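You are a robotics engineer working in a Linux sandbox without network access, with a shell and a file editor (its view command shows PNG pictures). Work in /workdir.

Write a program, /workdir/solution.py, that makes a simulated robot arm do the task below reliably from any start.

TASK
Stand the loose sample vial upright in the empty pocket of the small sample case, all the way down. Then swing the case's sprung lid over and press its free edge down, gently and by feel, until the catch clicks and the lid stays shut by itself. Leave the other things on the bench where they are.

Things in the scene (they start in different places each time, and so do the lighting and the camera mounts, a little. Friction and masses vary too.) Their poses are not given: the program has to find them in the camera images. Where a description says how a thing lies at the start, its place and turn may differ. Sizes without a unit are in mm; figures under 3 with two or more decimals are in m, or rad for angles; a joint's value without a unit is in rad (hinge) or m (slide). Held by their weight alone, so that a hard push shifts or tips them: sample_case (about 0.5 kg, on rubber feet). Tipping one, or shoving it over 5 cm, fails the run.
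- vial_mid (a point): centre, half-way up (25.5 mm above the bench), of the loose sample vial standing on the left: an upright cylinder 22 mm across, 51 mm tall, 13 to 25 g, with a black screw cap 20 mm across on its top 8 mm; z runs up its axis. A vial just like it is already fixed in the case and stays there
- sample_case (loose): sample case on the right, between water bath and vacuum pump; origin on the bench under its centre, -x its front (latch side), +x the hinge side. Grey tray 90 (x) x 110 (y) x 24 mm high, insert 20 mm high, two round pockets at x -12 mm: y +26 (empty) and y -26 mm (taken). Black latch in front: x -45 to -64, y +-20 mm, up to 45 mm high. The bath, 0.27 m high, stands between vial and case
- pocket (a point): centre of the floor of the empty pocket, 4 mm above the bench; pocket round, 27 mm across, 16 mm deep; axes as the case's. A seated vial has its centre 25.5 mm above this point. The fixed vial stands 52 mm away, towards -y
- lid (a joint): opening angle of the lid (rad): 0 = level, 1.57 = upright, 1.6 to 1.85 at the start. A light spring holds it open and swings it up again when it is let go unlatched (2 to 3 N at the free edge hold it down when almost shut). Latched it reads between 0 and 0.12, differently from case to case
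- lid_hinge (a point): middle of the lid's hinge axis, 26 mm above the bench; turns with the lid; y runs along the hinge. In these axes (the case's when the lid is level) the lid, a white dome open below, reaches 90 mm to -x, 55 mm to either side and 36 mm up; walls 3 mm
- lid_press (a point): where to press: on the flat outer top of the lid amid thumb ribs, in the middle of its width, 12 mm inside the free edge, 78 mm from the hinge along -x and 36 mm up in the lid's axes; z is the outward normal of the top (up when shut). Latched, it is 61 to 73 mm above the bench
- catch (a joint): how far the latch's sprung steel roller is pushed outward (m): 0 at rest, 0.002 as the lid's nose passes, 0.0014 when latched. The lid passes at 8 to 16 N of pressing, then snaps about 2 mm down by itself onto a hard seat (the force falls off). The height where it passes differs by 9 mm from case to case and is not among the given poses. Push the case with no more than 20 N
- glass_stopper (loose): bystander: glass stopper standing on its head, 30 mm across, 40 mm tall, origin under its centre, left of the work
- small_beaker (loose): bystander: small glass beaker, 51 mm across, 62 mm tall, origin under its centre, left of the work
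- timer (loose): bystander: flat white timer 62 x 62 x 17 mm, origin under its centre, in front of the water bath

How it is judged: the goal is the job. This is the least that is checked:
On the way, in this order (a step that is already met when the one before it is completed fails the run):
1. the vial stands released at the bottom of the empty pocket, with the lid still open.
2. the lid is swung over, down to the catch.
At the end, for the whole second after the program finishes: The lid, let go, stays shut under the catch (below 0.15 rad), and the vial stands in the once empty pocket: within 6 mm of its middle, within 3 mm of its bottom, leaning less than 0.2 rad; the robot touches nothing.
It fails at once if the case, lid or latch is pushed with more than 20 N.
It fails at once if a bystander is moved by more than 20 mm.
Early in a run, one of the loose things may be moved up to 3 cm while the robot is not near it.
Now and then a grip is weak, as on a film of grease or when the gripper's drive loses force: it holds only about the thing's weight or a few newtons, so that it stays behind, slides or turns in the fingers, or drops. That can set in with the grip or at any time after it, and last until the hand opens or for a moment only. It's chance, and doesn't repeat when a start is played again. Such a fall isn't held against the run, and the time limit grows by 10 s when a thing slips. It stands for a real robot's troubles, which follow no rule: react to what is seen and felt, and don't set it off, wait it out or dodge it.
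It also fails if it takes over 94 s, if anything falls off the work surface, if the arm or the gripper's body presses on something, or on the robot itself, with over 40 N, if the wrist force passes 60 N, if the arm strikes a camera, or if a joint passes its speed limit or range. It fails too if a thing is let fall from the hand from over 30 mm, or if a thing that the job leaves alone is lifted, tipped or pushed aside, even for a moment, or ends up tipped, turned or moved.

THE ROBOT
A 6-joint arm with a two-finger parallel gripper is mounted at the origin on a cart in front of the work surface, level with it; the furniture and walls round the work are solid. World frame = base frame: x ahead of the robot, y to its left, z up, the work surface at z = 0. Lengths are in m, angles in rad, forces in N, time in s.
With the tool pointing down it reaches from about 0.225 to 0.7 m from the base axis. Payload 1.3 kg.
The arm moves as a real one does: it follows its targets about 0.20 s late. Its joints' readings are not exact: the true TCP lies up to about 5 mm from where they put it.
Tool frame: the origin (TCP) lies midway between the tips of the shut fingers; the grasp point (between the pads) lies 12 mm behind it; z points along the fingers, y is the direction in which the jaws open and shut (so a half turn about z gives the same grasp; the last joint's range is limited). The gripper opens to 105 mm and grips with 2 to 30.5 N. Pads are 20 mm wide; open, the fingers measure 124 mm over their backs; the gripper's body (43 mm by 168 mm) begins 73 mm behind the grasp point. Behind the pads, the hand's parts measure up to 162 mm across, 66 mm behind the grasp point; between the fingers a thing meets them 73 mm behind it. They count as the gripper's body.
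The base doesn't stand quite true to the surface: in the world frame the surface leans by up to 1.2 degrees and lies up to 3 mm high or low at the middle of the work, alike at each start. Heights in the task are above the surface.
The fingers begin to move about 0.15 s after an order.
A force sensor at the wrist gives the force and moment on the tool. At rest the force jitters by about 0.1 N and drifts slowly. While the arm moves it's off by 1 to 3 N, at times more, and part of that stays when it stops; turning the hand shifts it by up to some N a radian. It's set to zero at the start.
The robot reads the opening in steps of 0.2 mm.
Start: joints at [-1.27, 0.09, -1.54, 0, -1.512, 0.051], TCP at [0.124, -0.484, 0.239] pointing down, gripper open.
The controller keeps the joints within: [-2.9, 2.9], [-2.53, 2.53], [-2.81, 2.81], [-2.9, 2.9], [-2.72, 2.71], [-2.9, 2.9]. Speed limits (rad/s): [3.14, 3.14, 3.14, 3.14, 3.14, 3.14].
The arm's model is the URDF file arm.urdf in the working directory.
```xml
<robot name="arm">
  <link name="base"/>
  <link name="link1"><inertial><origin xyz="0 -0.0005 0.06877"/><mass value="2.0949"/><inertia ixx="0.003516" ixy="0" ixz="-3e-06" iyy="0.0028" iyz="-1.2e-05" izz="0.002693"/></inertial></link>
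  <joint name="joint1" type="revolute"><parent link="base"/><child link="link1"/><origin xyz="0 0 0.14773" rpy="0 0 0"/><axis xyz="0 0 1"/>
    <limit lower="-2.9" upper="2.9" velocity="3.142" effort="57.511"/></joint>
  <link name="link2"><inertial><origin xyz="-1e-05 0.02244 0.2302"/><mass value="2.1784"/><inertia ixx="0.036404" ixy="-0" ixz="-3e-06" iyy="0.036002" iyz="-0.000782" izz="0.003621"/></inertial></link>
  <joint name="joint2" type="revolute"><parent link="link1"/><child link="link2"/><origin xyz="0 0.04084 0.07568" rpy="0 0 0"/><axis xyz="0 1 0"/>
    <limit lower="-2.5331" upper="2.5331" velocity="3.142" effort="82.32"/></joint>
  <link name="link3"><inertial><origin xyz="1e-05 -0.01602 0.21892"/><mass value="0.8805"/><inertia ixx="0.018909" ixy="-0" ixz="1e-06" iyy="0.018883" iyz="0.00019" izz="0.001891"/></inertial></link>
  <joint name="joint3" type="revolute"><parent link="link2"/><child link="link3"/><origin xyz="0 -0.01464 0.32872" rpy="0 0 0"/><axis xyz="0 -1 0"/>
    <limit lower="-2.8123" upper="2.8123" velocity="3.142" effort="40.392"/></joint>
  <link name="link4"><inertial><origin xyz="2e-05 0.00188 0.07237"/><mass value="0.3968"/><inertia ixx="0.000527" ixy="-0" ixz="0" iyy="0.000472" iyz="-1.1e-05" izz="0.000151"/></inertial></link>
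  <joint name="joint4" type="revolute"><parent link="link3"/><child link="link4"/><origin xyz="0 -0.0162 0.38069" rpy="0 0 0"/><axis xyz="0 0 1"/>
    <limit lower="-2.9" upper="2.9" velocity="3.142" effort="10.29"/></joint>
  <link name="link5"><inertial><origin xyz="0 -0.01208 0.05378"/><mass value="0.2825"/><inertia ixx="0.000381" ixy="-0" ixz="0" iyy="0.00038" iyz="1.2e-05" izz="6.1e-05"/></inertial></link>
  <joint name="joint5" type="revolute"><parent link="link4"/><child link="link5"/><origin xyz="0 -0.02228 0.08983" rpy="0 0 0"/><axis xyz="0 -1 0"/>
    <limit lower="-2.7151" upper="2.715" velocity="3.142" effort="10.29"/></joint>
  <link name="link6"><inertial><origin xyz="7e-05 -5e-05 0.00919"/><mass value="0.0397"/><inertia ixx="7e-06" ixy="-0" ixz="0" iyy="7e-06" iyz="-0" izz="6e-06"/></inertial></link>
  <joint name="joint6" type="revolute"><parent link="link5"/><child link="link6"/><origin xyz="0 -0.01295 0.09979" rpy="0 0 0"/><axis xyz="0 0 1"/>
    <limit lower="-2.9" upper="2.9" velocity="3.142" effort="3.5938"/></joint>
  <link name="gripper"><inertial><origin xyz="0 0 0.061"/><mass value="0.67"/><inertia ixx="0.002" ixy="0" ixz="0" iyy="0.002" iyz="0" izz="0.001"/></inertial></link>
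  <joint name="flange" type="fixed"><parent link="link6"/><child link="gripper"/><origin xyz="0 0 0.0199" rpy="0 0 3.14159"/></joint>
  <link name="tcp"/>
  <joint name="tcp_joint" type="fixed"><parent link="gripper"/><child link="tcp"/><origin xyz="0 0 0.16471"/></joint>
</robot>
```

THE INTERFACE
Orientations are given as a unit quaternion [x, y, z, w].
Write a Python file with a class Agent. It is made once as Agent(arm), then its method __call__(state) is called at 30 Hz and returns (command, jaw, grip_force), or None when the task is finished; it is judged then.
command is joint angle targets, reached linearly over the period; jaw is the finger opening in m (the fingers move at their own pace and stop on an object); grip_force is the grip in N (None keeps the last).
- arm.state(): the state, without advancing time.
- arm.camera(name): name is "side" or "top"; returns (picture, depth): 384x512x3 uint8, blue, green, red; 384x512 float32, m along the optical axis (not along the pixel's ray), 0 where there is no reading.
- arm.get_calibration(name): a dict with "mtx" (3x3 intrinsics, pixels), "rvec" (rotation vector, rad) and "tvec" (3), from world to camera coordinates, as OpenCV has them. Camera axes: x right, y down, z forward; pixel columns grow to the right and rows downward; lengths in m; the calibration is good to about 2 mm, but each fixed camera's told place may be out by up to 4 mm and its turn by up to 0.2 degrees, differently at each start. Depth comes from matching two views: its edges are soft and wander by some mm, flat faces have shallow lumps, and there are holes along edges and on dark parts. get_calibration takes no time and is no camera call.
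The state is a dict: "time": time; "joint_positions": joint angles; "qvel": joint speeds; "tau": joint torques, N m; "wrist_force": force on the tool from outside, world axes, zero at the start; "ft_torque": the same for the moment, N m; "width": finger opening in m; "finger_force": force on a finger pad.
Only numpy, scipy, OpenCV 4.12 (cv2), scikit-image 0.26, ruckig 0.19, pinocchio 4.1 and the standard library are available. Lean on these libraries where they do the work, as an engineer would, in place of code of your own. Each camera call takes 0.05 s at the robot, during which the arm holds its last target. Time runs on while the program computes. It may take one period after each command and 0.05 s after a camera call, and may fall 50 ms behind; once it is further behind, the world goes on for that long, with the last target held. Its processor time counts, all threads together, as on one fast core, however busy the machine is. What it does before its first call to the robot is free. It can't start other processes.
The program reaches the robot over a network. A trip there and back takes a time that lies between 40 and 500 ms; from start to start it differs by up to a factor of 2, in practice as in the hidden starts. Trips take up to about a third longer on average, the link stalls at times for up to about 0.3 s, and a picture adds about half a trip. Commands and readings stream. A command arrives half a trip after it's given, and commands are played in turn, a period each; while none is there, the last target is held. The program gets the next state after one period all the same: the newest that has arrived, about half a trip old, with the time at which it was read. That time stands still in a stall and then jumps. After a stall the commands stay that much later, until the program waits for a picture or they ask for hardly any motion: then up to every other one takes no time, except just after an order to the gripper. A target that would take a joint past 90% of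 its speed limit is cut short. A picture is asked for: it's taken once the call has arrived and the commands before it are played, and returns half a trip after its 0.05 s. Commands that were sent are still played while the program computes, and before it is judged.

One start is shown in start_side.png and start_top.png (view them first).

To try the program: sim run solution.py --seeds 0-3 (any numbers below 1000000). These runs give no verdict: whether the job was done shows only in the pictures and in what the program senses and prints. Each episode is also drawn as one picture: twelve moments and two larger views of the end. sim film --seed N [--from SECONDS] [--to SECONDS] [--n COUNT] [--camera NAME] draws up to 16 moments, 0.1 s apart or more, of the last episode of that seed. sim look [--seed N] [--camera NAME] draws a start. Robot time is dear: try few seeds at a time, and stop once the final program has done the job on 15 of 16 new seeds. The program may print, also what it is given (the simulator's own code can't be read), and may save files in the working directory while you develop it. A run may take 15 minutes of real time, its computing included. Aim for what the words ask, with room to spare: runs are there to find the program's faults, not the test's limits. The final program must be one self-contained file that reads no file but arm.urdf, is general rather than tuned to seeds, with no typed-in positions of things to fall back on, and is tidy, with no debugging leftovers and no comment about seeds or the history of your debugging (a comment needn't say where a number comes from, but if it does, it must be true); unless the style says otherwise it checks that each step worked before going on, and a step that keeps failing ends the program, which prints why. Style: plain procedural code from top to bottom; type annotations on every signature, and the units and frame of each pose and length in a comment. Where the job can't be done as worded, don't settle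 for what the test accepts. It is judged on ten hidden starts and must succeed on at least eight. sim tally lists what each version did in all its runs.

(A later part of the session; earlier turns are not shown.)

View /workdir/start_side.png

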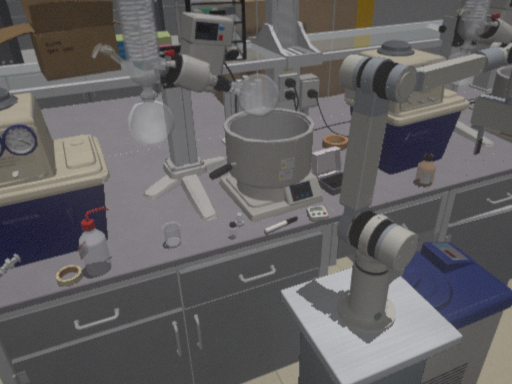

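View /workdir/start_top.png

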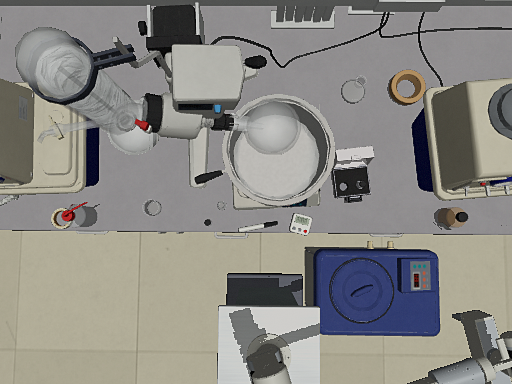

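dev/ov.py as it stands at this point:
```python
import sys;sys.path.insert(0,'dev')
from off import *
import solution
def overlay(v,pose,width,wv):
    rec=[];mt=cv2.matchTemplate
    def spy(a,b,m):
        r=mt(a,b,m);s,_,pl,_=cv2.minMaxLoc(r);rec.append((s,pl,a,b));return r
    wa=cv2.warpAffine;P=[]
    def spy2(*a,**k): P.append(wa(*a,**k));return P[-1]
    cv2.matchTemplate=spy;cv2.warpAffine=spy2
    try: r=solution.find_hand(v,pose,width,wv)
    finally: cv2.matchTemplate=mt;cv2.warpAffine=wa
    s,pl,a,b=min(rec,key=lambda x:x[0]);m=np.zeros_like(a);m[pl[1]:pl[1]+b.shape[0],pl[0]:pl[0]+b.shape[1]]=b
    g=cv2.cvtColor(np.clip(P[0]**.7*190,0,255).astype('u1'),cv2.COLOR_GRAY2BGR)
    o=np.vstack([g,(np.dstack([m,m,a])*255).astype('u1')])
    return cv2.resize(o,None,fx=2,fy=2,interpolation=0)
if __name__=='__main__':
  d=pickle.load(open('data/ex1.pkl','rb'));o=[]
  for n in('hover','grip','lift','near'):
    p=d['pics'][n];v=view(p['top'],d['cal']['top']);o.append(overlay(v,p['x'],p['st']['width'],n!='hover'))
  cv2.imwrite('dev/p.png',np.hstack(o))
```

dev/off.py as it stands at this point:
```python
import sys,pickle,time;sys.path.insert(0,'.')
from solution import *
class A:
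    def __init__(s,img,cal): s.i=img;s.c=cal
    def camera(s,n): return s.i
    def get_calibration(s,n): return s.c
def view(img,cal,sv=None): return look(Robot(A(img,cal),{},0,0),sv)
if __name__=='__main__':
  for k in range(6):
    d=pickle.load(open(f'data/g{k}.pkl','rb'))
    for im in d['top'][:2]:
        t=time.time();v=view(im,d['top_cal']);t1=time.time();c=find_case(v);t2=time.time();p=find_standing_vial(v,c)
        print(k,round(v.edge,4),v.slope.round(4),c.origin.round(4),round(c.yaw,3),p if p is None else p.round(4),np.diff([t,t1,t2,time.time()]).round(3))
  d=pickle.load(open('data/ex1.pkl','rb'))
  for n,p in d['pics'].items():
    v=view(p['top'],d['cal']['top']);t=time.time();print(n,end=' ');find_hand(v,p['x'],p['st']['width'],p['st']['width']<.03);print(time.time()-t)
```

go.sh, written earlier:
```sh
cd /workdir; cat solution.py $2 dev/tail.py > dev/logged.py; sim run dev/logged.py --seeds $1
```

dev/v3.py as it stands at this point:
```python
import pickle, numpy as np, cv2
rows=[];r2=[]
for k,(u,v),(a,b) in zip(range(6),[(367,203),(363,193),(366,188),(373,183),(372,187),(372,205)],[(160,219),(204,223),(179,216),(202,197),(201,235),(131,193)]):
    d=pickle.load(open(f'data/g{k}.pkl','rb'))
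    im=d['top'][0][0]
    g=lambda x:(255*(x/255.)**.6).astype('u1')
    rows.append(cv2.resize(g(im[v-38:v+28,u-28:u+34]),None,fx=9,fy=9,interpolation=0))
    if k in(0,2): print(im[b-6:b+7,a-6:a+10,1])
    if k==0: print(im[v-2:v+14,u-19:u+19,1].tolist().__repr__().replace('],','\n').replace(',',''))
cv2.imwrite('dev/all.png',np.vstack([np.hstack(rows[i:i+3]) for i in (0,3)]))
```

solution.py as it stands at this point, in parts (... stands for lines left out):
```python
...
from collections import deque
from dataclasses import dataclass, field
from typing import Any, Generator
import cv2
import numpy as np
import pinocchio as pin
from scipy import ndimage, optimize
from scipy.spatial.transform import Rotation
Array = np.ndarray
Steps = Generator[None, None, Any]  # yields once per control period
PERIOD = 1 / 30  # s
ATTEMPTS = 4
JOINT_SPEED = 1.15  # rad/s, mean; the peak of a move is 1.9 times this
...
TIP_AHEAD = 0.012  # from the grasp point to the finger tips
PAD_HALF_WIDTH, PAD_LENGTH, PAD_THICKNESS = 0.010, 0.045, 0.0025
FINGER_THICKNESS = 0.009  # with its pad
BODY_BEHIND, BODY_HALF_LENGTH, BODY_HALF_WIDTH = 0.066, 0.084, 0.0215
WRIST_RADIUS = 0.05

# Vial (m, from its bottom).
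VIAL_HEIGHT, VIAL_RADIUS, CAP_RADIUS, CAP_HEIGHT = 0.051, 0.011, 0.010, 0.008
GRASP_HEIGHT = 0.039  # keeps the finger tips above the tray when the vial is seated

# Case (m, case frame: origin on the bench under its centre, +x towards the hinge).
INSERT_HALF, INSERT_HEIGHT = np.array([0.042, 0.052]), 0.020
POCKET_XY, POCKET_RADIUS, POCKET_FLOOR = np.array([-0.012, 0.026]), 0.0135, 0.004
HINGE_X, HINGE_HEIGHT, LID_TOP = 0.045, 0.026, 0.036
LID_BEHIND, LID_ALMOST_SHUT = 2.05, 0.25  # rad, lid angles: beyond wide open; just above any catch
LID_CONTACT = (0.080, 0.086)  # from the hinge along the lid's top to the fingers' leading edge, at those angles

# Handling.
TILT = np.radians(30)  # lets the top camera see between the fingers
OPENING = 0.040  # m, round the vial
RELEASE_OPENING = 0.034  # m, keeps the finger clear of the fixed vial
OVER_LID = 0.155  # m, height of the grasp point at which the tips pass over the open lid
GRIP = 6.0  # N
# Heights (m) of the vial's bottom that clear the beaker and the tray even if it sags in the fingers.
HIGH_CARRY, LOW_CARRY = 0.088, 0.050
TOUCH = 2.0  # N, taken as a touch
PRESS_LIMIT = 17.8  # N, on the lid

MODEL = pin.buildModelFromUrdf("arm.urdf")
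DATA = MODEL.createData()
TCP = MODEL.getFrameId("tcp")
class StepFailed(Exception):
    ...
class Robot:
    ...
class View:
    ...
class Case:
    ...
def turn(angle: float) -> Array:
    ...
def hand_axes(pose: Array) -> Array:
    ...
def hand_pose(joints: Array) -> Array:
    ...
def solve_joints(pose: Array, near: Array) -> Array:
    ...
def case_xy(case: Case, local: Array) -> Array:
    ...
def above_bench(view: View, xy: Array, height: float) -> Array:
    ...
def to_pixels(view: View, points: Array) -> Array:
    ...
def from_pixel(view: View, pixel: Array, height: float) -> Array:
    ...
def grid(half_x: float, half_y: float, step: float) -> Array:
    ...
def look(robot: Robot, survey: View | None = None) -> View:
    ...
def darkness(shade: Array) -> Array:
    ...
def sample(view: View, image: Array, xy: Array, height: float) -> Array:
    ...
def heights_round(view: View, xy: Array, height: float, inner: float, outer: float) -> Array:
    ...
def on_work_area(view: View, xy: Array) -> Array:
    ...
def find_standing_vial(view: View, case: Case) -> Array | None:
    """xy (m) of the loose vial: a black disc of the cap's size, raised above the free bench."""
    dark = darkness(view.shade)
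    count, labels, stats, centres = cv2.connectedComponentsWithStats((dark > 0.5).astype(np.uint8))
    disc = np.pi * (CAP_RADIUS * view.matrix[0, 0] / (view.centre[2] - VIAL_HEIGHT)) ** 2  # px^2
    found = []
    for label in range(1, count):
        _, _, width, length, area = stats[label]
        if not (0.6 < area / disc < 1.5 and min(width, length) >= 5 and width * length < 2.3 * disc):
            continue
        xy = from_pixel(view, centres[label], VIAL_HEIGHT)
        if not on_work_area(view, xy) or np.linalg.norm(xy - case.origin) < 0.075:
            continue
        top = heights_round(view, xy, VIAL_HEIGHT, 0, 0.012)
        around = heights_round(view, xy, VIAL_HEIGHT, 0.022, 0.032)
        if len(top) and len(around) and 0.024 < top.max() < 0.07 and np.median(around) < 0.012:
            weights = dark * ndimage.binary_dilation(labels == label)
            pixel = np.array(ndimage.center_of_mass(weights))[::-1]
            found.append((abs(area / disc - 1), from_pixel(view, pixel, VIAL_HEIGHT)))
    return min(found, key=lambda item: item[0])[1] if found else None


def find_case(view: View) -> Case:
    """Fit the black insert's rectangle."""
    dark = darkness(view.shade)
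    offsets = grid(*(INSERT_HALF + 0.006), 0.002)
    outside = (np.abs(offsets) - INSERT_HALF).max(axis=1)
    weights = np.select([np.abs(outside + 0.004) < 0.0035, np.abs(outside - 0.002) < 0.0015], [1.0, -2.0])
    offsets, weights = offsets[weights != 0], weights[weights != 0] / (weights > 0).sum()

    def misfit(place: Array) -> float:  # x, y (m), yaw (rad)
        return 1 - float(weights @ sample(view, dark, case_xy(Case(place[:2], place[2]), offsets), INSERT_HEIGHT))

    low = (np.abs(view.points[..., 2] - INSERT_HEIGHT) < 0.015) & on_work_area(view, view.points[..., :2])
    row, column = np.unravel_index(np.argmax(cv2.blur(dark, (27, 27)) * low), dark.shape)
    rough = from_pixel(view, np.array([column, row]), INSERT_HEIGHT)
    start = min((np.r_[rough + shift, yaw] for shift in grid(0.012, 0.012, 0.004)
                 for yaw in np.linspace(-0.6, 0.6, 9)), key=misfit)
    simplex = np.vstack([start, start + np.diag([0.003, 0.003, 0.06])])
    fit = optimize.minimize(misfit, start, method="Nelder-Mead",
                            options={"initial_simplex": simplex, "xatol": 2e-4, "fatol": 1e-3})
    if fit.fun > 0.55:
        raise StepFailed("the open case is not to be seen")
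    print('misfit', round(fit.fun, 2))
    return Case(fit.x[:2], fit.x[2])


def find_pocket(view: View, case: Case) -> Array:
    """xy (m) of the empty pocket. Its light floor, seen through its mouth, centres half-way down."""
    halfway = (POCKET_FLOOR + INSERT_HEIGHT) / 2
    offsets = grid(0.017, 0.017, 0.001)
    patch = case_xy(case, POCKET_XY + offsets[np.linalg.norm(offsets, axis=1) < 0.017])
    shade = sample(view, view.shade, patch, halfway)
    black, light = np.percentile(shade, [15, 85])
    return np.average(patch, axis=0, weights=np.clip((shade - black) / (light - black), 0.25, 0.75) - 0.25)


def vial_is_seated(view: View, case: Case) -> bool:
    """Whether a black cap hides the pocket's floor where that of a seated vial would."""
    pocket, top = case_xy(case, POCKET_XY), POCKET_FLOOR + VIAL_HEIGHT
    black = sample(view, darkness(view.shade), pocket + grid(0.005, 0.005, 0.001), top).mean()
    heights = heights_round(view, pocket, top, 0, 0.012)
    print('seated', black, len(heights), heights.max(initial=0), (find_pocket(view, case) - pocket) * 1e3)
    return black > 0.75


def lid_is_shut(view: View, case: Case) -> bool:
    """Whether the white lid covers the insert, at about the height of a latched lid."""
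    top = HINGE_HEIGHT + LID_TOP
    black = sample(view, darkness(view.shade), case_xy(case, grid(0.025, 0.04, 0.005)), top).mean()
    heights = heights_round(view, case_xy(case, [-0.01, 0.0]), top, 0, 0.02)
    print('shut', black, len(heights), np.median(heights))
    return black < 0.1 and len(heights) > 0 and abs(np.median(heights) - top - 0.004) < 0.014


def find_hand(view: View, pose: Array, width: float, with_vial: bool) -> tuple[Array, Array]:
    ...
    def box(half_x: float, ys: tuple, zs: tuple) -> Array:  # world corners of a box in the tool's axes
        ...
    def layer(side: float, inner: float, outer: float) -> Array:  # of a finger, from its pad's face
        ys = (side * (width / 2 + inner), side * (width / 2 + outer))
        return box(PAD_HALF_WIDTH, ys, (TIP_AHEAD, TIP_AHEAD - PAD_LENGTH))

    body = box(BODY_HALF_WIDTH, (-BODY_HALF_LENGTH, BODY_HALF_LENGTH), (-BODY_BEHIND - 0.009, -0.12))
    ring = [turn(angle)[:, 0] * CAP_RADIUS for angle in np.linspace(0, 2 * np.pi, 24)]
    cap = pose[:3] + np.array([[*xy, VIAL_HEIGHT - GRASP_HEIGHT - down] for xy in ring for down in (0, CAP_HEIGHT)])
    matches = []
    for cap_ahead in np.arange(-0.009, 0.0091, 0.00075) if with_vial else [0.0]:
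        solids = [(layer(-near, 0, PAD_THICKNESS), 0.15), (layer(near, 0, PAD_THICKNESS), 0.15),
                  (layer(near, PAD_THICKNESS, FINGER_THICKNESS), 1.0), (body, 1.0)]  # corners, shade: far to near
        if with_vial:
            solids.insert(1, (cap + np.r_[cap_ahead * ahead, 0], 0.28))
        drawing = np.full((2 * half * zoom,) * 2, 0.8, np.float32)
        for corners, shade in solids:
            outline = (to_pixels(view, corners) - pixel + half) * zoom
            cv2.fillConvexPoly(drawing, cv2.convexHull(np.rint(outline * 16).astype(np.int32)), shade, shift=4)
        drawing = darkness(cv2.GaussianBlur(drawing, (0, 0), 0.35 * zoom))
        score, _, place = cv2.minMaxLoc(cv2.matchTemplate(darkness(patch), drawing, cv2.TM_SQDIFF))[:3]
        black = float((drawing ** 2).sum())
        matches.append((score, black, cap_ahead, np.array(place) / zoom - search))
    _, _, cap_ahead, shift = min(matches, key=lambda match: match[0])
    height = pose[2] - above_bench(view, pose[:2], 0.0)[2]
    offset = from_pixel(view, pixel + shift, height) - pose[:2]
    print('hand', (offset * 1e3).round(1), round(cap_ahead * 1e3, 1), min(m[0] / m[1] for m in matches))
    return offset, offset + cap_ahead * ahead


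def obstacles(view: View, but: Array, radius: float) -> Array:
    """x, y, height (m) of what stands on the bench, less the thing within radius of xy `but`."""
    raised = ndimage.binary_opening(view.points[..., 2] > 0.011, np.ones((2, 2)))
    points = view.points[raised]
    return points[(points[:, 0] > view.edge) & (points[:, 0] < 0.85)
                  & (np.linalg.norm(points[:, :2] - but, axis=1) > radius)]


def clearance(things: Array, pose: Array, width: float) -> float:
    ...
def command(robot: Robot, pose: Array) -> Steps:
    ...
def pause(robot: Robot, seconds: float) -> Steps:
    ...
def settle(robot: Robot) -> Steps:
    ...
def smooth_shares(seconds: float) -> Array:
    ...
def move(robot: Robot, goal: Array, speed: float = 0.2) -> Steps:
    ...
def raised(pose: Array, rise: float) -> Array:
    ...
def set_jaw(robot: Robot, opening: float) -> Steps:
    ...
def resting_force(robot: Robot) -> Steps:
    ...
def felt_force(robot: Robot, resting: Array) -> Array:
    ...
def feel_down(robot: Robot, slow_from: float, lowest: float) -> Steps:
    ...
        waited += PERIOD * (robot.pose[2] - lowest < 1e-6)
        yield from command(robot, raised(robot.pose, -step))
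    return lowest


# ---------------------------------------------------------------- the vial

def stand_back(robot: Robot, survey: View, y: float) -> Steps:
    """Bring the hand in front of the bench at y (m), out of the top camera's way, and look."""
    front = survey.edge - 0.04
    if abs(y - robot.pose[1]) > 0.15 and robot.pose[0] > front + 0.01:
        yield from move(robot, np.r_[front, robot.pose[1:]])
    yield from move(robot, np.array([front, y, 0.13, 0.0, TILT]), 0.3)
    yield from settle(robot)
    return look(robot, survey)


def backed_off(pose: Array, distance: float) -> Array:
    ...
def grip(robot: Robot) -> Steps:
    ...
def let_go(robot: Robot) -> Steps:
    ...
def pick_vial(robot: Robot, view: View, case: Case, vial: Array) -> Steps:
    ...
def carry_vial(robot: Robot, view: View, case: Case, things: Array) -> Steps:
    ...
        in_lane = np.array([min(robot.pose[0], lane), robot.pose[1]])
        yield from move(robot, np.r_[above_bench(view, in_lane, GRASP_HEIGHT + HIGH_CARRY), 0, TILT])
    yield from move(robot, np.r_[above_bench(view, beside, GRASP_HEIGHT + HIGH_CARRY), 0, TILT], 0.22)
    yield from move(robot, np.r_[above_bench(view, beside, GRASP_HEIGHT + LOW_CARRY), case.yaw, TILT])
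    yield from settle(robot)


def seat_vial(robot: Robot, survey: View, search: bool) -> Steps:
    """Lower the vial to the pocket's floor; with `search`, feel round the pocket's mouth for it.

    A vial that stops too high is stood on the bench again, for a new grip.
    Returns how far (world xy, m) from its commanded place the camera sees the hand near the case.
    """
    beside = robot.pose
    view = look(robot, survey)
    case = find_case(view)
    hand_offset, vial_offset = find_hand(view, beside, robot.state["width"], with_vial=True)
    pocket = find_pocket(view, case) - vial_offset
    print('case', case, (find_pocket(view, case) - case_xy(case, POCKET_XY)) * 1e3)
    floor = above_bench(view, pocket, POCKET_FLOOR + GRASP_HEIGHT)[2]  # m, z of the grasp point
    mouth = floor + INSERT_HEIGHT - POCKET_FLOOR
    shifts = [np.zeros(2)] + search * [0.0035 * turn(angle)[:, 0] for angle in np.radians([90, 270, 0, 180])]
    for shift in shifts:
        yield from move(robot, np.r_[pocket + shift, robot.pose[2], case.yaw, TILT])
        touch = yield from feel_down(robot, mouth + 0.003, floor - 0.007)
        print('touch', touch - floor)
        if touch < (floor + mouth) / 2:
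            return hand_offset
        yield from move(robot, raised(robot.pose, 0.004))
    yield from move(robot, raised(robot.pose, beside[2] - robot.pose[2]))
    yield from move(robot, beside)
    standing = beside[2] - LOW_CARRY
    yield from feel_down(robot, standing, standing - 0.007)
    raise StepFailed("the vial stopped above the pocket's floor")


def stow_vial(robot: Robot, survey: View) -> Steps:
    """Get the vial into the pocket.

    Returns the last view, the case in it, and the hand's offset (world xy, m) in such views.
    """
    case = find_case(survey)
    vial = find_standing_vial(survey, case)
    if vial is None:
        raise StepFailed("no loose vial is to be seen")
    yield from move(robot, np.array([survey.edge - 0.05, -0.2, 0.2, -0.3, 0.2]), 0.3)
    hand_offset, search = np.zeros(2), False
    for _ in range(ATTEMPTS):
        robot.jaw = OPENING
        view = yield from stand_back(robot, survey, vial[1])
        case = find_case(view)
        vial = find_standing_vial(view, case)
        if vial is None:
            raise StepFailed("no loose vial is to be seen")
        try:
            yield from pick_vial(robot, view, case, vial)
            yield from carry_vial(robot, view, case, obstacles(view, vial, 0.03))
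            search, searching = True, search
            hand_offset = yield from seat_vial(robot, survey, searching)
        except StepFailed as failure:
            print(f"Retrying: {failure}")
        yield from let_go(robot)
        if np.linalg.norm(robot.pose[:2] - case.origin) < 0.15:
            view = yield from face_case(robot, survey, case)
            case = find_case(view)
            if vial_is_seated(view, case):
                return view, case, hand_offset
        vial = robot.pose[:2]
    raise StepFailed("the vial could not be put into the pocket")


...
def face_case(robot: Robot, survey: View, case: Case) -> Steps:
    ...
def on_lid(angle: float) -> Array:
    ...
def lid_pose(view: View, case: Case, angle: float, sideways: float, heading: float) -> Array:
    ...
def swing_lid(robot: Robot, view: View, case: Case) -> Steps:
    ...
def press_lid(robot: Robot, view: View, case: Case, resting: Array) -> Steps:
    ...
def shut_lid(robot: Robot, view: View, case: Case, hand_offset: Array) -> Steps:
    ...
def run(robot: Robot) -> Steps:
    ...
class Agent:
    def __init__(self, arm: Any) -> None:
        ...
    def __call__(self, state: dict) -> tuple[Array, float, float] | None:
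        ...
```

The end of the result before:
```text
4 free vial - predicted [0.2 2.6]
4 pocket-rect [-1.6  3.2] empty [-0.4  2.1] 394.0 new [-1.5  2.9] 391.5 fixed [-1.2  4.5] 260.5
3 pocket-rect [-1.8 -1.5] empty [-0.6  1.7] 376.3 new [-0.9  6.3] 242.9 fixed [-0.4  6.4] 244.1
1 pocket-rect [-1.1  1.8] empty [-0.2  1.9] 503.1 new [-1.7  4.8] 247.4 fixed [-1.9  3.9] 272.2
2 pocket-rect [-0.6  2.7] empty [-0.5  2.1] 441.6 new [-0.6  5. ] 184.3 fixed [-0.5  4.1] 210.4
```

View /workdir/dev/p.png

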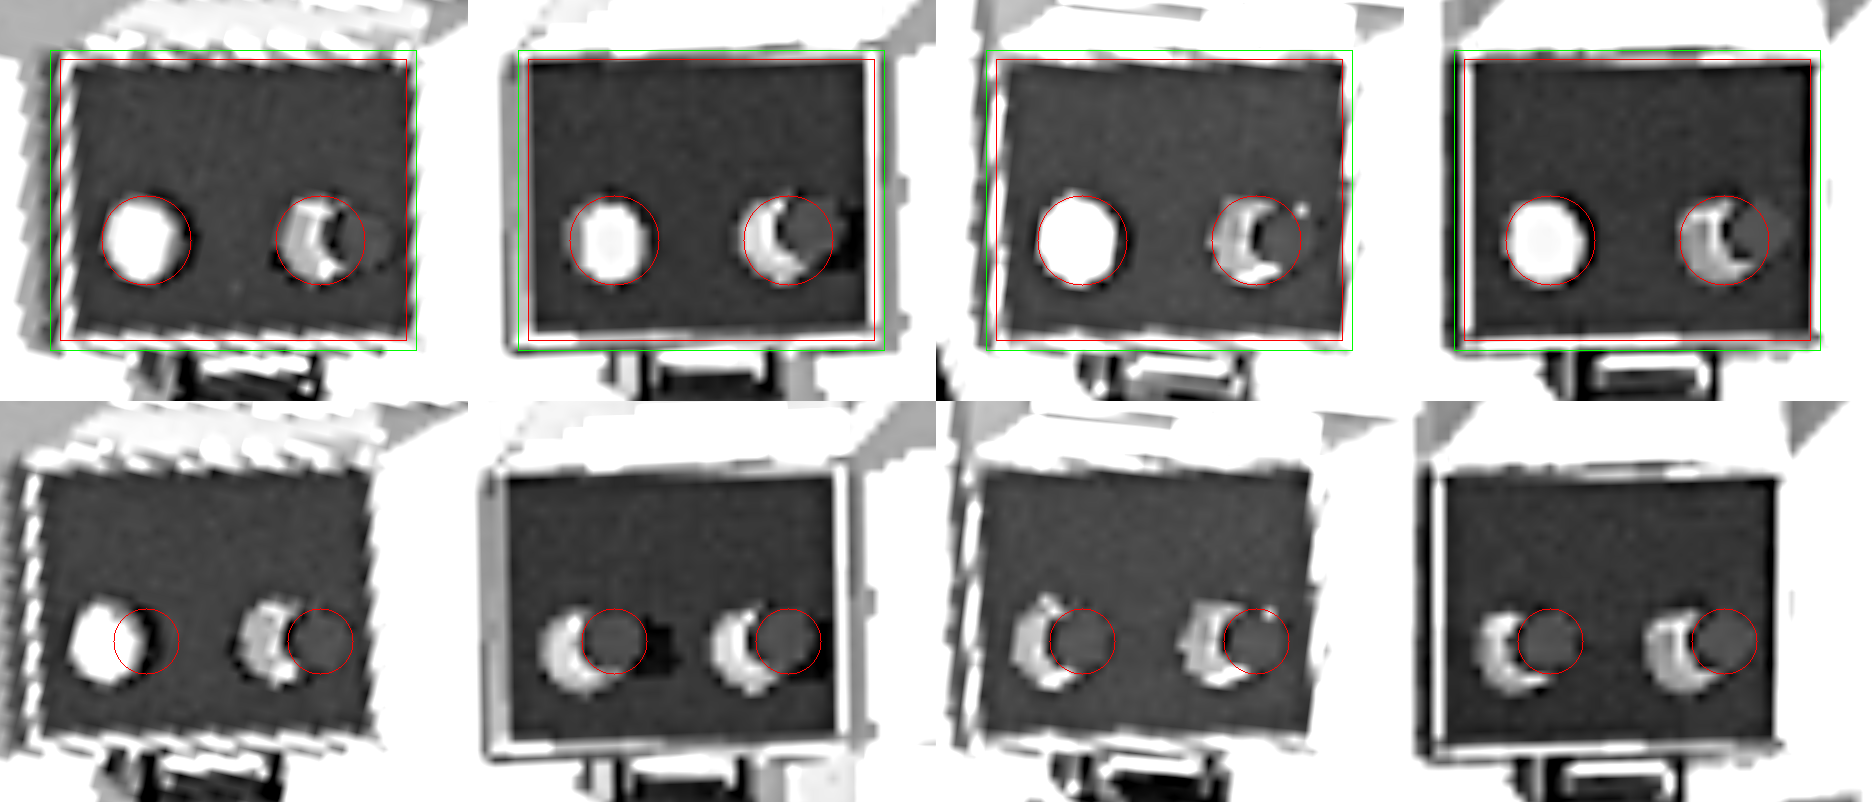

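```bash
cd /workdir; cat > dev/ov3.py <<'E'
import sys,io,contextlib;sys.path.insert(0,'dev')
from ov import *
from solution import *
O=[]
for k in sys.argv[1:]:
    d=pickle.load(open(f'data/r{k}.pkl','rb'));P=d['pics'];sv=view(P[0]['img'],d['cal']['top'])
    p=[p for p in P if p['fn']=='seat_vial'][0];v=view(p['img'],d['cal']['top'],sv)
    ho,vo=find_hand(v,p['pose'],p['st']['width'],True);pose=p['pose'];ax=hand_axes(pose);w=p['st']['width']/2
    print((hand_pose(p['st']['joint_positions'])-pose).round(4))
    c=to_pixels(v,pose[:3]+[*ho,0]).round().astype(int);Z=26
    im=cv2.resize(cv2.cvtColor(np.clip(v.shade[c[1]-11:c[1]+12,c[0]-11:c[0]+12]**.8*220,0,255).astype('u1'),cv2.COLOR_GRAY2BGR),None,fx=Z,fy=Z,interpolation=0)
    px=lambda X:((to_pixels(v,X)-c+11.5)*Z).astype('i4')
    for s in(-1,1):
        for a,b,col in((0,.0025,(0,0,255)),(.0025,.009,(0,200,0))):
            cv2.polylines(im,[cv2.convexHull(px(pose[:3]+[*ho,0]+np.array([[x,s*(w+y),z] for x in(-.01,.01) for y in(a,b) for z in(.012,-.033)])@ax.T))],True,col)
    cv2.polylines(im,[px(pose[:3]+np.array([[*(vo+turn(a)[:,0]*.01),.012] for a in np.linspace(0,6.28,30)]))],True,(255,200,0))
    O.append(im)
cv2.imwrite('dev/p.png',np.vstack([np.hstack(O[i:i+3]) for i in range(0,len(O),3)]))
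E
python3 dev/ov3.py 4 3 1 2 0 0
```

View /workdir/dev/p.png

```text
hand [-1.9  1.1] 0.0 0.1546227518881076
[0.0001 0.0001 0.0002 0.     0.0002]
hand [ 3.9 -1.7] 3.8 0.11544702234649272
[ 0.0002 -0.0001  0.0004  0.0001  0.0006]
hand [-1.1 -7.4] 2.3 0.5481876461180953
[ 0.0002 -0.0001  0.0005  0.0001  0.0006]
hand [-5.4 -1.2] 0.0 0.3366160769827868
[ 0.0001 -0.0002  0.0004  0.0001  0.0005]
hand [ 3.  -2.5] 0.0 0.18015901318163852
[ 0.0002 -0.0001  0.0004  0.0001  0.0006]
hand [ 3.  -2.5] 0.0 0.18015901318163852
[ 0.0002 -0.0001  0.0004  0.0001  0.0006]
```

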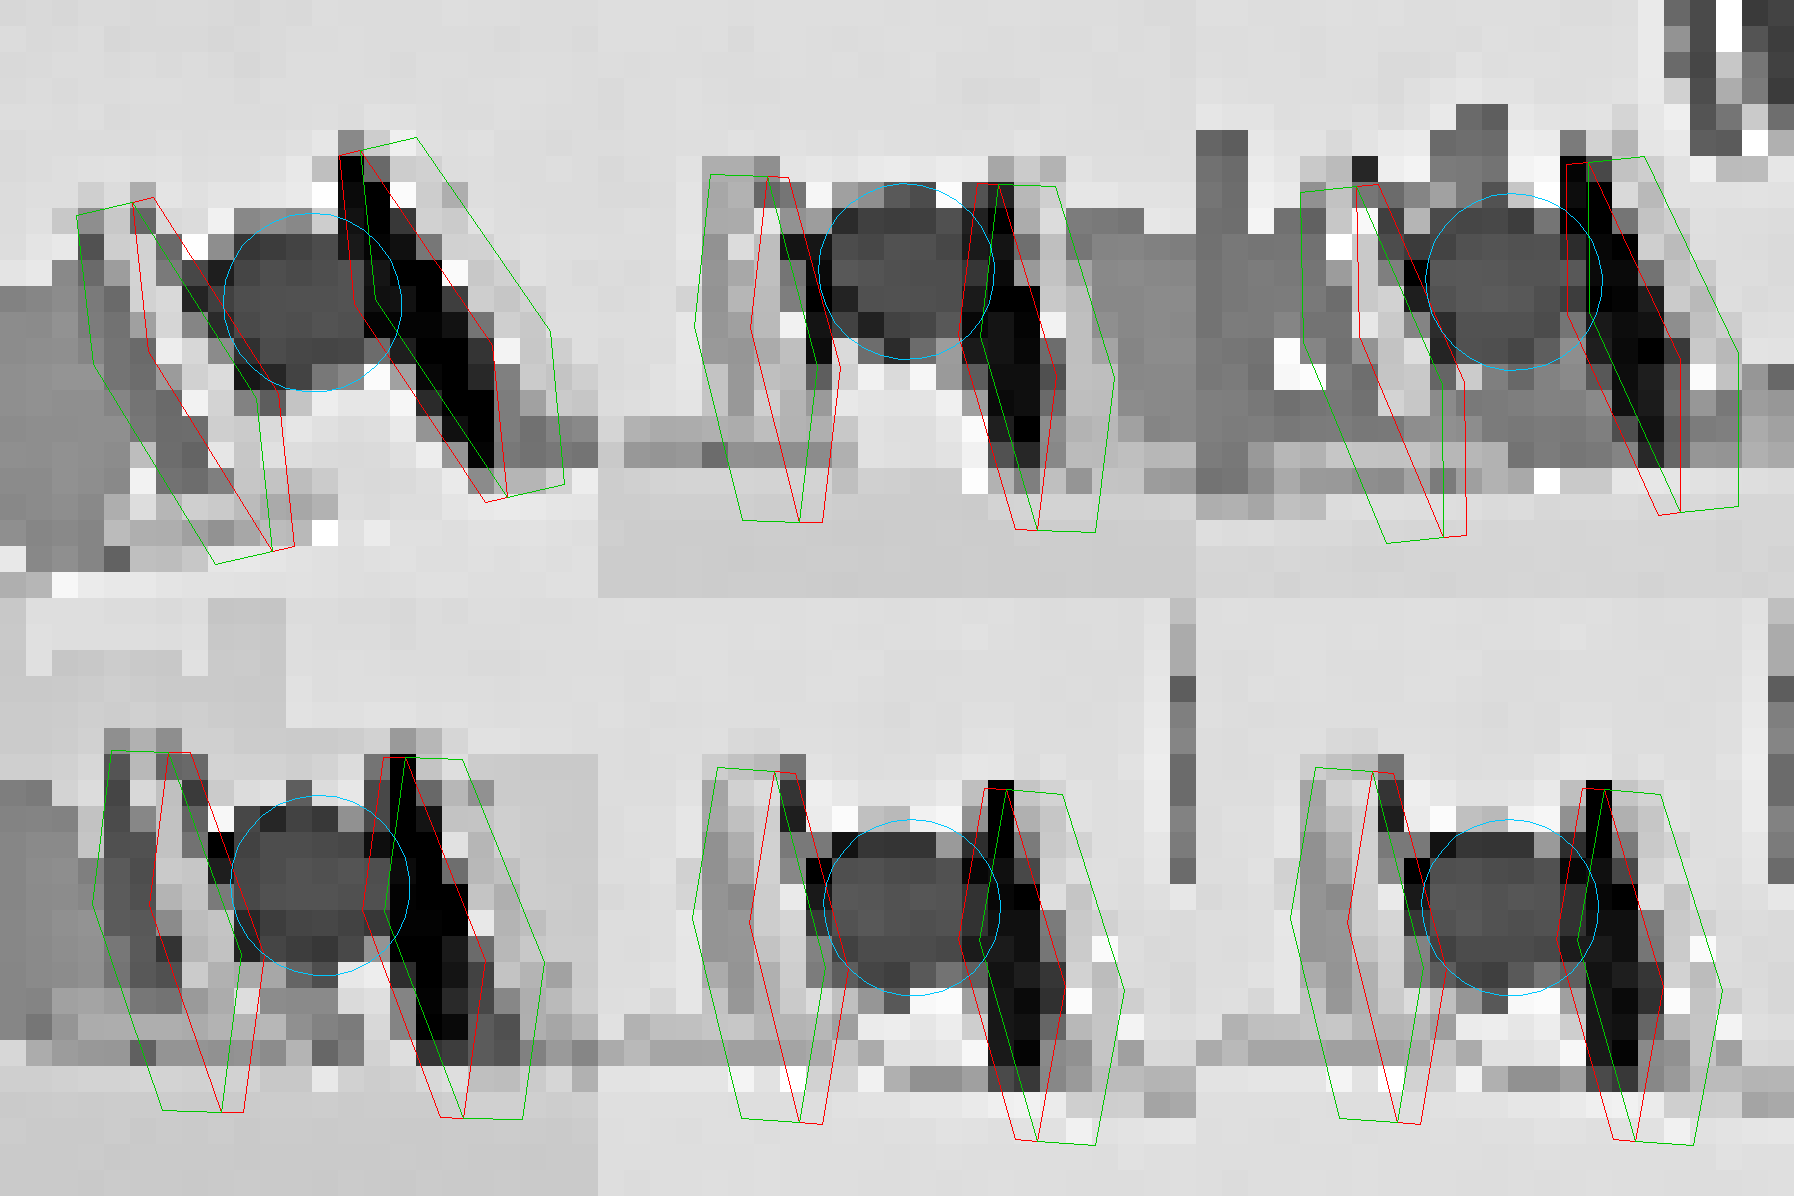

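```bash
cd /workdir; cat > dev/resid.py <<'E'
import sys,io,contextlib;sys.path.insert(0,'dev')
from off import *
def q(f,*a):
    with contextlib.redirect_stdout(io.StringIO()): return f(*a)
def resid(k):
    d=pickle.load(open(f'data/r{k}.pkl','rb'));P=d['pics'];sv=view(P[0]['img'],d['cal']['top'])
    p=[p for p in P if p['fn']=='seat_vial'][0];v=view(p['img'],d['cal']['top'],sv);c=q(find_case,v);pk=find_pocket(v,c)
    f=[p for p in P if p['fn']=='face_case'][0];v2=view(f['img'],d['cal']['top'],sv)
    a=np.radians(np.linspace(30,150,25));u=np.c_[np.cos(a),np.sin(a)];out=[]
    for xy in(pk,pk+turn(c.yaw)@[0,-.052]):
        S=lambda o,r:sample(v2,np.minimum(v2.shade,.8),xy+o+u*r,.051).mean()
        out.append(max(grid(.005,.005,.00025),key=lambda o:S(o,.0118)-S(o,.0088))*1e3)
    return out
for k in sys.argv[1:]:
    try: a,b=resid(k);print(k,'new',a.round(1),'fixed',b.round(1),'diff',(a-b).round(1))
    except Exception as e: print(k,e)
E
python3 dev/resid.py 3 1 2
```

```text
3 new [ 0.5 -0.3] fixed [1. 2.] diff [-0.5 -2.2]
1 new [-0.5  0.5] fixed [0. 0.] diff [-0.5  0.5]
2 new [-1.   1.7] fixed [0.  0.3] diff [-1.   1.5]
```

```bash
cd /workdir; cat > dev/ed.py <<'E'
s=open('/workdir/solution.py').read()
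def rep(a,b):
    global s
    assert s.count(a)>=1,a
    s=s.replace(a,b)
def between(a,b,new):
    global s
    i=s.index(a);j=s.index(b,i);s=s[:i]+new+s[j:]
def save(): open('/workdir/solution.py','w').write(s)
E
python3 - <<'E'
import sys;sys.path.insert(0,'dev')
from ed import *
between("def find_case","def find_pocket",'''def find_case(view: View) -> Case:
    """Fit the rectangle where the black insert meets the tray's light rim."""
    dark = darkness(view.shade)
    low = (np.abs(view.points[..., 2] - INSERT_HEIGHT) < 0.015) & on_work_area(view, view.points[..., :2])
    row, column = np.unravel_index(np.argmax(cv2.blur(dark, (27, 27)) * low), dark.shape)
    rough = from_pixel(view, np.array([column, row]), INSERT_HEIGHT)
    offsets = grid(*(INSERT_HALF + 0.0015), 0.001)
    outside = (np.abs(offsets) - INSERT_HALF).max(axis=1)
    rim, border = offsets[outside > 0.001], offsets[np.abs(outside + 0.0025) < 0.0001]
    shade = np.clip(view.shade, 0.3, 0.8)

    def misfit(place: Array) -> float:  # x, y (m), yaw (rad)
        case = Case(place[:2], place[2])
        return (3 * sample(view, shade, case_xy(case, border), INSERT_HEIGHT).mean()
                - sample(view, shade, case_xy(case, rim), TRAY_HEIGHT).mean())

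    start = min((np.r_[rough + shift, yaw] for shift in grid(0.012, 0.012, 0.004)
                 for yaw in np.linspace(-0.6, 0.6, 13)), key=misfit)
    simplex = np.vstack([start, start + np.diag([0.002, 0.002, 0.05])])
    fit = optimize.minimize(misfit, start, method="Nelder-Mead",
                            options={"initial_simplex": simplex, "xatol": 2e-4, "fatol": 1e-3})
    print('misfit', round(fit.fun, 2))
    if fit.fun > 0.6:
        raise StepFailed("the open case is not to be seen")
    return Case(fit.x[:2], fit.x[2])


''')
rep("INSERT_HALF, INSERT_HEIGHT = np.array([0.042, 0.052]), 0.020","INSERT_HALF, INSERT_HEIGHT, TRAY_HEIGHT = np.array([0.042, 0.052]), 0.020, 0.024")
between("def vial_is_seated","def lid_is_shut",'''def vial_is_seated(view: View, case: Case) -> bool:
    """Whether a black cap stands over the pocket and hides the far half of its light floor."""
    pocket, top = case_xy(case, POCKET_XY), POCKET_FLOOR + VIAL_HEIGHT
    black = sample(view, darkness(view.shade), pocket + grid(0.002, 0.002, 0.001), 0.6 * top).mean()
    heights = heights_round(view, pocket, top, 0, 0.012)
    print('seated', black, len(heights), heights.max(initial=0))
    return black > 0.6 and (len(heights) < 10 or 0.032 < heights.max() < 0.068)


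''')
between("        drawing = darkness(cv2.Gauss","def obstacles",'''        drawing = darkness(cv2.GaussianBlur(drawing, (0, 0), 0.35 * zoom))
        mask = cv2.dilate((drawing > 0.5).astype(np.float32), np.ones((3 * zoom + 1,) * 2))
        misfit, _, place, _ = cv2.minMaxLoc(cv2.matchTemplate(darkness(patch), drawing, cv2.TM_SQDIFF, mask=mask))
        matches.append((misfit / (drawing ** 2).sum(), cap_ahead, np.array(place) / zoom - search))
    misfit, cap_ahead, shift = min(matches, key=lambda match: match[0])
    height = pose[2] - above_bench(view, pose[:2], 0.0)[2]
    offset = from_pixel(view, pixel + shift, height) - pose[:2]
    print('hand', (offset * 1e3).round(1), round(cap_ahead * 1e3, 1), misfit)
    return offset, offset + cap_ahead * ahead


''')
rep("GRIP = 6.0","GRIP = 12.0")
rep("from_pixel(view, pixel, VIAL_HEIGHT)))","from_pixel(view, pixel, VIAL_HEIGHT - CAP_HEIGHT / 2)))")
rep("def seat_vial(robot: Robot, survey: View, search: bool)","def seat_vial(robot: Robot, survey: View)")
rep("Lower the vial to the pocket's floor; with `search`, feel round the pocket's mouth for it.","Lower the vial to the pocket's floor, feeling round for the mouth if it lands on the rim.")
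rep("search * [0.0035 * turn(angle)[:, 0] for angle in np.radians([90, 270, 0, 180])]","[0.003 * turn(angle)[:, 0] for angle in np.radians([-90, 90, -30, -150, 30, 150])]")
rep("""        yield from move(robot, raised(robot.pose, 0.004))
""","""        if touch > mouth + 0.006:
            break
        yield from move(robot, raised(robot.pose, 0.003))
""")
rep("hand_offset, search = np.zeros(2), False","hand_offset = np.zeros(2)")
rep("            search, searching = True, search\n","")
rep("survey, searching)","survey)")
save()
E
cat > dev/re.py <<'E'
E
rm dev/re.py; cat > dev/replay.py <<'E'
import sys;sys.path.insert(0,'dev')
from off import *
for k in sys.argv[1:]:
    print('== log',k)
    d=pickle.load(open(f'data/r{k}.pkl','rb'));P=d['pics'];sv=view(P[0]['img'],d['cal']['top'])
    for p in P[:5]:
        v=view(p['img'],d['cal']['top'],sv);t=time.time()
        if p['fn']=='stand_back': find_hand(v,p['pose'],p['st']['width'],False)
        if p['fn']=='seat_vial':
            c=find_case(v);t1=time.time();find_hand(v,p['pose'],p['st']['width'],True);print(c,((find_pocket(v,c)-case_xy(c,POCKET_XY))*1e3).round(1),t1-t,time.time()-t1,vial_is_seated(v,c))
        if p['fn']=='face_case': print(vial_is_seated(v,find_case(v)))
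E
OMP_NUM_THREADS=1 python3 dev/replay.py 4 3 1 2
```

```text
== log 4
hand [-1.7  8. ] 0.0 0.46470326
misfit 0.51
hand [-1.9  1.1] 0.0 0.12666498
seated 0.0 37 0.016656380521866875
Case(origin=array([ 0.52459197, -0.33657425]), yaw=np.float64(0.20640547580719154)) [ 0.3 -4.5] 0.14265036582946777 0.1167609691619873 False
misfit 0.37
seated 0.047034916 49 0.02128957876875523
False
== log 3
hand [1.6 6.7] 0.0 0.43675908
misfit 0.45
hand [ 3.9 -1.7] 3.8 0.11496659
seated 0.31682163 44 0.02193890086822307
Case(origin=array([ 0.52515504, -0.29608395]), yaw=np.float64(-0.07104232643421679)) [-1.   5.3] 0.1343517303466797 0.1151130199432373 False
misfit 0.45
seated 1.0 45 0.052285544558223915
True
== log 1
hand [ 1.9 -0. ] 0.0 0.3755395
misfit 0.34
hand [-0.1 -7.4] 1.5 0.13759346
seated 0.0 49 0.025081696986237537
Case(origin=array([ 0.49861003, -0.29943587]), yaw=np.float64(0.09643073422169464)) [-0.6  1.2] 0.12014174461364746 0.1441648006439209 False
misfit 0.34
seated 1.0 37 0.054230953350031995
True
== log 2
hand [-3.5  5.2] 0.0 0.54899377
misfit 0.27
hand [-5.4 -1.2] 0.0 0.17581786
seated 0.02228835 31 0.017200198044703404
Case(origin=array([ 0.52972758, -0.3413407 ]), yaw=np.float64(-0.05595340308911148)) [-0.2  1.2] 0.09325528144836426 0.09799504280090332 False
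misfit 0.27
seated 1.0 47 0.04293731043160813
True
```

```bash
cd /workdir; python3 - <<'E'
import sys;sys.path.insert(0,'dev')
from ed import *
between("    offsets = grid(*(INSERT_HALF + 0.0015)","    shade = np.clip",'''    offsets = grid(*(INSERT_HALF + 0.0015), 0.002)
    outside = (np.abs(offsets) - INSERT_HALF).max(axis=1)
    rim, border = offsets[outside > 0.001], offsets[(outside < -0.002) & (outside > -0.007)]
''')
rep("(3 * sample(view, shade, case_xy(case, border), INSERT_HEIGHT).mean()","(6 * sample(view, shade, case_xy(case, border), INSERT_HEIGHT).mean() - 1.8")
rep("grid(0.012, 0.012, 0.004)","grid(0.012, 0.012, 0.003)");rep("np.linspace(-0.6, 0.6, 13)","np.linspace(-0.6, 0.6, 9)")
save()
E
OMP_NUM_THREADS=1 python3 dev/replay.py 4 3 1 2 | grep -A0 -E "misfit|Case"; python3 - <<'E'
import sys;sys.path.insert(0,'/workdir/dev')
from off import *
for k in range(6):
    d=pickle.load(open(f'data/g{k}.pkl','rb'))
    for im in d['top'][:2]:
        v=view(im,d['top_cal']);c=find_case(v);print(round(c.yaw,3),((find_pocket(v,c)-case_xy(c,POCKET_XY))*1e3).round(1))
E
```

```text
misfit -0.58
--
Case(origin=array([ 0.52633764, -0.34493836]), yaw=np.float64(0.20655609600148148)) [-1.1  2.5] 0.18516087532043457 0.1580519676208496 False
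misfit -0.58
--
misfit -0.53
--
Case(origin=array([ 0.52561447, -0.28911523]), yaw=np.float64(-0.06713503706215582)) [-1.4 -1.5] 0.15915846824645996 0.12644028663635254 False
misfit -0.53
--
misfit -0.6
--
Case(origin=array([ 0.49866674, -0.29936872]), yaw=np.float64(0.09468904980170675)) [-0.7  1.1] 0.15366649627685547 0.14173126220703125 False
misfit -0.6
--
misfit -0.64
--
Case(origin=array([ 0.52977651, -0.34137619]), yaw=np.float64(-0.0559450356564518)) [-0.3  1.3] 0.14950156211853027 0.13409662246704102 False
misfit -0.64
misfit -0.62
-0.075 [-0.5  0.6]
misfit -0.62
-0.075 [-0.5  0.7]
misfit -0.6
0.095 [-0.7  1.1]
misfit -0.6
0.095 [-0.7  1.1]
misfit -0.69
-0.044 [-0.8 -1.7]
misfit -0.69
-0.045 [-0.9 -1.7]
misfit -0.58
0.206 [-1.2  2.4]
misfit -0.58
0.206 [-1.1  2.5]
misfit -0.64
-0.057 [-0.3  1.3]
misfit -0.64
-0.056 [-0.3  1.3]
misfit -0.62
-0.018 [-0.1  2.1]
misfit -0.62
-0.018 [-0.1  2. ]
```

```bash
cd /workdir; python3 - <<'E'
import sys;sys.path.insert(0,'/workdir/dev')
from off import *
np.set_printoptions(linewidth=200)
for k in (4,3,1,2):
    d=pickle.load(open(f'data/r{k}.pkl','rb'));p=[p for p in d['pics'] if p['fn']=='seat_vial'][0];v=view(p['img'],d['cal']['top']);c=find_case(v)
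    pk=find_pocket(v,c);uv=to_pixels(v,above_bench(v,pk,.012));u,w=uv.round().astype(int);print(k,uv-[u-13,w-3])
    print((v.shade[w-3:w+4,u-13:u+8]*100).astype(int))
    o=grid(.018,.018,.001);pa=case_xy(c,POCKET_XY+o[np.linalg.norm(o,axis=1)<.018]);wt=1-sample(v,darkness(v.shade),pa,.012);print((np.average(pa,axis=0,weights=wt)-pk)*1e3,wt.sum())
E
```

```text
misfit -0.58
4 [12.89714011  2.6249321 ]
[[106  55  53  33  16 110  22  22  22  17  38  99  95  96  98  54  29   4  22  25  25]
 [104  54  61  27  24 109  31  21  22  16  79  93  89  89  90  98  54   5   8  24  24]
 [104  58  59  42  26  68  51  21  22  15  77  92  87  87  88  95  49  29   9  23  24]
 [103 109  59  46  27  41  76  21  19  14  77  92  87  87  87  93  48  28   8  23  22]
 [102 107  55  54  34  17 112  22  17  19  57  94  90  87  89  96  51  13  10  24  24]
 [102 105  58  60  25  23 109  28  21  20  14  75  93  92  92  97  38   3  22  25  23]
 [100 103 109  60  35  25  74  54  18  20  19  13  55  98  98  51   7  22  24  22  25]]
[ 0.18579752 -0.36047281] 445.97574
misfit -0.53
3 [12.89553166  2.93104008]
[[100 102 107  50  50  55  19  20  21  17  51  49  94  94  97  35  10  19  21  21  23]
 [100 101 107  50  50  55  18  18  18  42  46  92  87  86  89  97  13  10  21  22  20]
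 [100 102 109  38  59  54  18  21  19  41  42  90  84  83  84  92  52  13  21  21  21]
 [100 101 109  37  59  53  17  19  18  41  43  89  84  84  84  91  51  10  19  20  21]
 [ 99 101 110  38  65  53  17  18  21  28  44  90  86  82  84  92  49  15  18  20  21]
 [ 99 101 109  36  65  52  18  19  21  10  48  91  89  86  89  94  30  18  20  20  19]
 [ 99 102 109  37  66  51  18  20  21  20  23  34  93  92  94  52  10  21  22  20  21]]
[0.2738185  0.44159499] 429.5926
misfit -0.6
1 [13.06552378  3.13814444]
[[100 101 109  34  21 138  21  19  25  22  19  99 118 117 122  71   9  15  26  25  25]
 [100 101 107  60  21 137  22  21  25  18  74 117 110 108 111 117  73   4  18  26  25]
 [101 102 108  60  23 140  31  22  22  13 122 111 107 106 106 112 124  13  10  26  25]
 [100 101 108  33  21 118  46  22  24  11 121 110 106 106 106 108 121  26   6  27  26]
 [100 100 106  45  24  91  46  18  23  12 119 112 106 106 107 109 121  15  12  27  25]
 [100 100 103 112  31  46  96  25  21  18  65 115 111 108 109 112 122  18  12  27  26]
 [100 100 101 110  31  32  80  19  24  21  13  96 116 114 114 119  63  11  25  26  26]]
[0.19642839 0.01862144] 496.33344
misfit -0.64
2 [12.51677484  3.21506974]
[[ 99 100 109  32   1 107  15  19  20  17  59  96  95  96  77  12   3  19  21  21  19]
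 [100 101 110  32   4 107  16  15  19  34  96  89  86  87  91  77   4   7  22  21  24]
 [100 101 111  22   5 107  15  17  16  30  92  86  84  84  87  94  36   0  19  23  21]
 [ 98 101 111  24   5 107  15  20  16  55  91  85  84  84  85  91  76   3  18  19  21]
 [100 101 112  24   3 107  15  17  13  55  92  86  84  84  86  91  64   2  20  23  22]
 [ 98 101 113  25   3 106  19  19  17   6  94  88  86  86  88  94  41   2  21  21  21]
 [ 98 101 111  24   5 107  19  20  18  14  55  92  90  90  92  86   5  17  22  23  21]]
[-0.37461567  0.05039508] 470.20056
```

```bash
cd /workdir; python3 - <<'E'
import sys;sys.path.insert(0,'dev')
from ed import *
rep("    if fit.fun > 0.6:","    if fit.fun > -0.25:")
between("def find_pocket","def vial_is_seated",'''def find_pocket(view: View, case: Case) -> Array:
    """xy (m) of the empty pocket: the mean of where its light floor and the tray's outline put it."""
    halfway = (POCKET_FLOOR + INSERT_HEIGHT) / 2  # the floor is seen through the pocket's mouth
    offsets = grid(0.018, 0.018, 0.001)
    patch = case_xy(case, POCKET_XY + offsets[np.linalg.norm(offsets, axis=1) < 0.018])
    light = 1.000001 - sample(view, darkness(view.shade), patch, halfway)
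    return (np.average(patch, axis=0, weights=light) + case_xy(case, POCKET_XY)) / 2


''')
save()
E
cat > dev/drop.py <<'E'

_command = command
_held = [0]
def command(robot, pose):
    if robot.holding and _held[0] < 10000:
        _held[0] += 1
        if _held[0] == round(DROP_AT * 30): robot.jaw = 0.027; print('DROP at', pose.round(3))
        if _held[0] == round(DROP_AT * 30) + 9: robot.jaw = 0.0; _held[0] = 10000
    yield from _command(robot, pose)
E
for a in "5 0.6" "6 1.7" "7 2.4" "8 3.8"; do set -- $a; (cat dev/drop.py; echo "DROP_AT=$2") > dev/drop_x.py; bash dev/go.sh $1 dev/drop_x.py | grep -v -E "misfit|peaks|printed"; done
```

```text
seed 5: ran (22.82 s, 0.97 s of it while the program computed)
    hand [-0.4  5.7] 0.0 0.39055493
    grasp [0.5424 0.411  0.0389 0.2618 0.5236] 0.025778827586845524
    DROP at [0.543 0.405 0.118 0.262 0.524]
    Retrying: the vial slipped out of the fingers
    hand [-0.4  5.7] 0.0 0.43260154
    grasp [0.5712 0.3484 0.0383 0.     0.5236] -0.0019006803841013688
    Retrying: the fingers shut to 1 mm, not on the vial
    Stopped: no loose vial is to be seen
    log 5
seed 5 drawn, picture: /workdir/pics/film_14_5.png
1 run
seed 6: ran (15.28 s, 0.51 s of it while the program computed)
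    hand [-1.   2.4] 0.0 0.46572378
    grasp [0.4209 0.1718 0.0397 0.     0.5236] 0.04461004331217149
    DROP at [ 0.429 -0.045  0.127  0.     0.524]
    Retrying: the vial slipped out of the fingers
    Stopped: no loose vial is to be seen
    log 6
seed 6 drawn, picture: /workdir/pics/film_15_6.png
1 run
seed 7: ran (16.82 s, 0.55 s of it while the program computed)
    hand [1.5 3.7] 0.0 0.5659764
    grasp [0.4244 0.1885 0.0403 0.     0.5236] 0.029434603113619028
    DROP at [ 0.435 -0.147  0.126 -0.     0.524]
    Retrying: the vial slipped out of the fingers
    Stopped: no loose vial is to be seen
    log 7
seed 7 drawn, picture: /workdir/pics/film_16_7.png
1 run
seed 8: ran (22.37 s, 0.78 s of it while the program computed)
    hand [-1.3  2.9] 0.0 0.497566
    grasp [0.4294 0.1843 0.0403 0.     0.5236] 0.023623159933535844
    DROP at [ 0.43  -0.262  0.088  0.157  0.524]
    hand [0.5 2. ] -8.2 0.5012919
    case Case(origin=array([ 0.5143301 , -0.35870639]), yaw=np.float64(0.15722906519208638)) [-0.39847774  0.78884887]
    Retrying: the vial slipped out of the fingers
    seated 0.02448822 40 0.02418347441969427
    Stopped: no loose vial is to be seen
    log 8
seed 8 drawn, picture: /workdir/pics/film_17_8.png
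1 run
```

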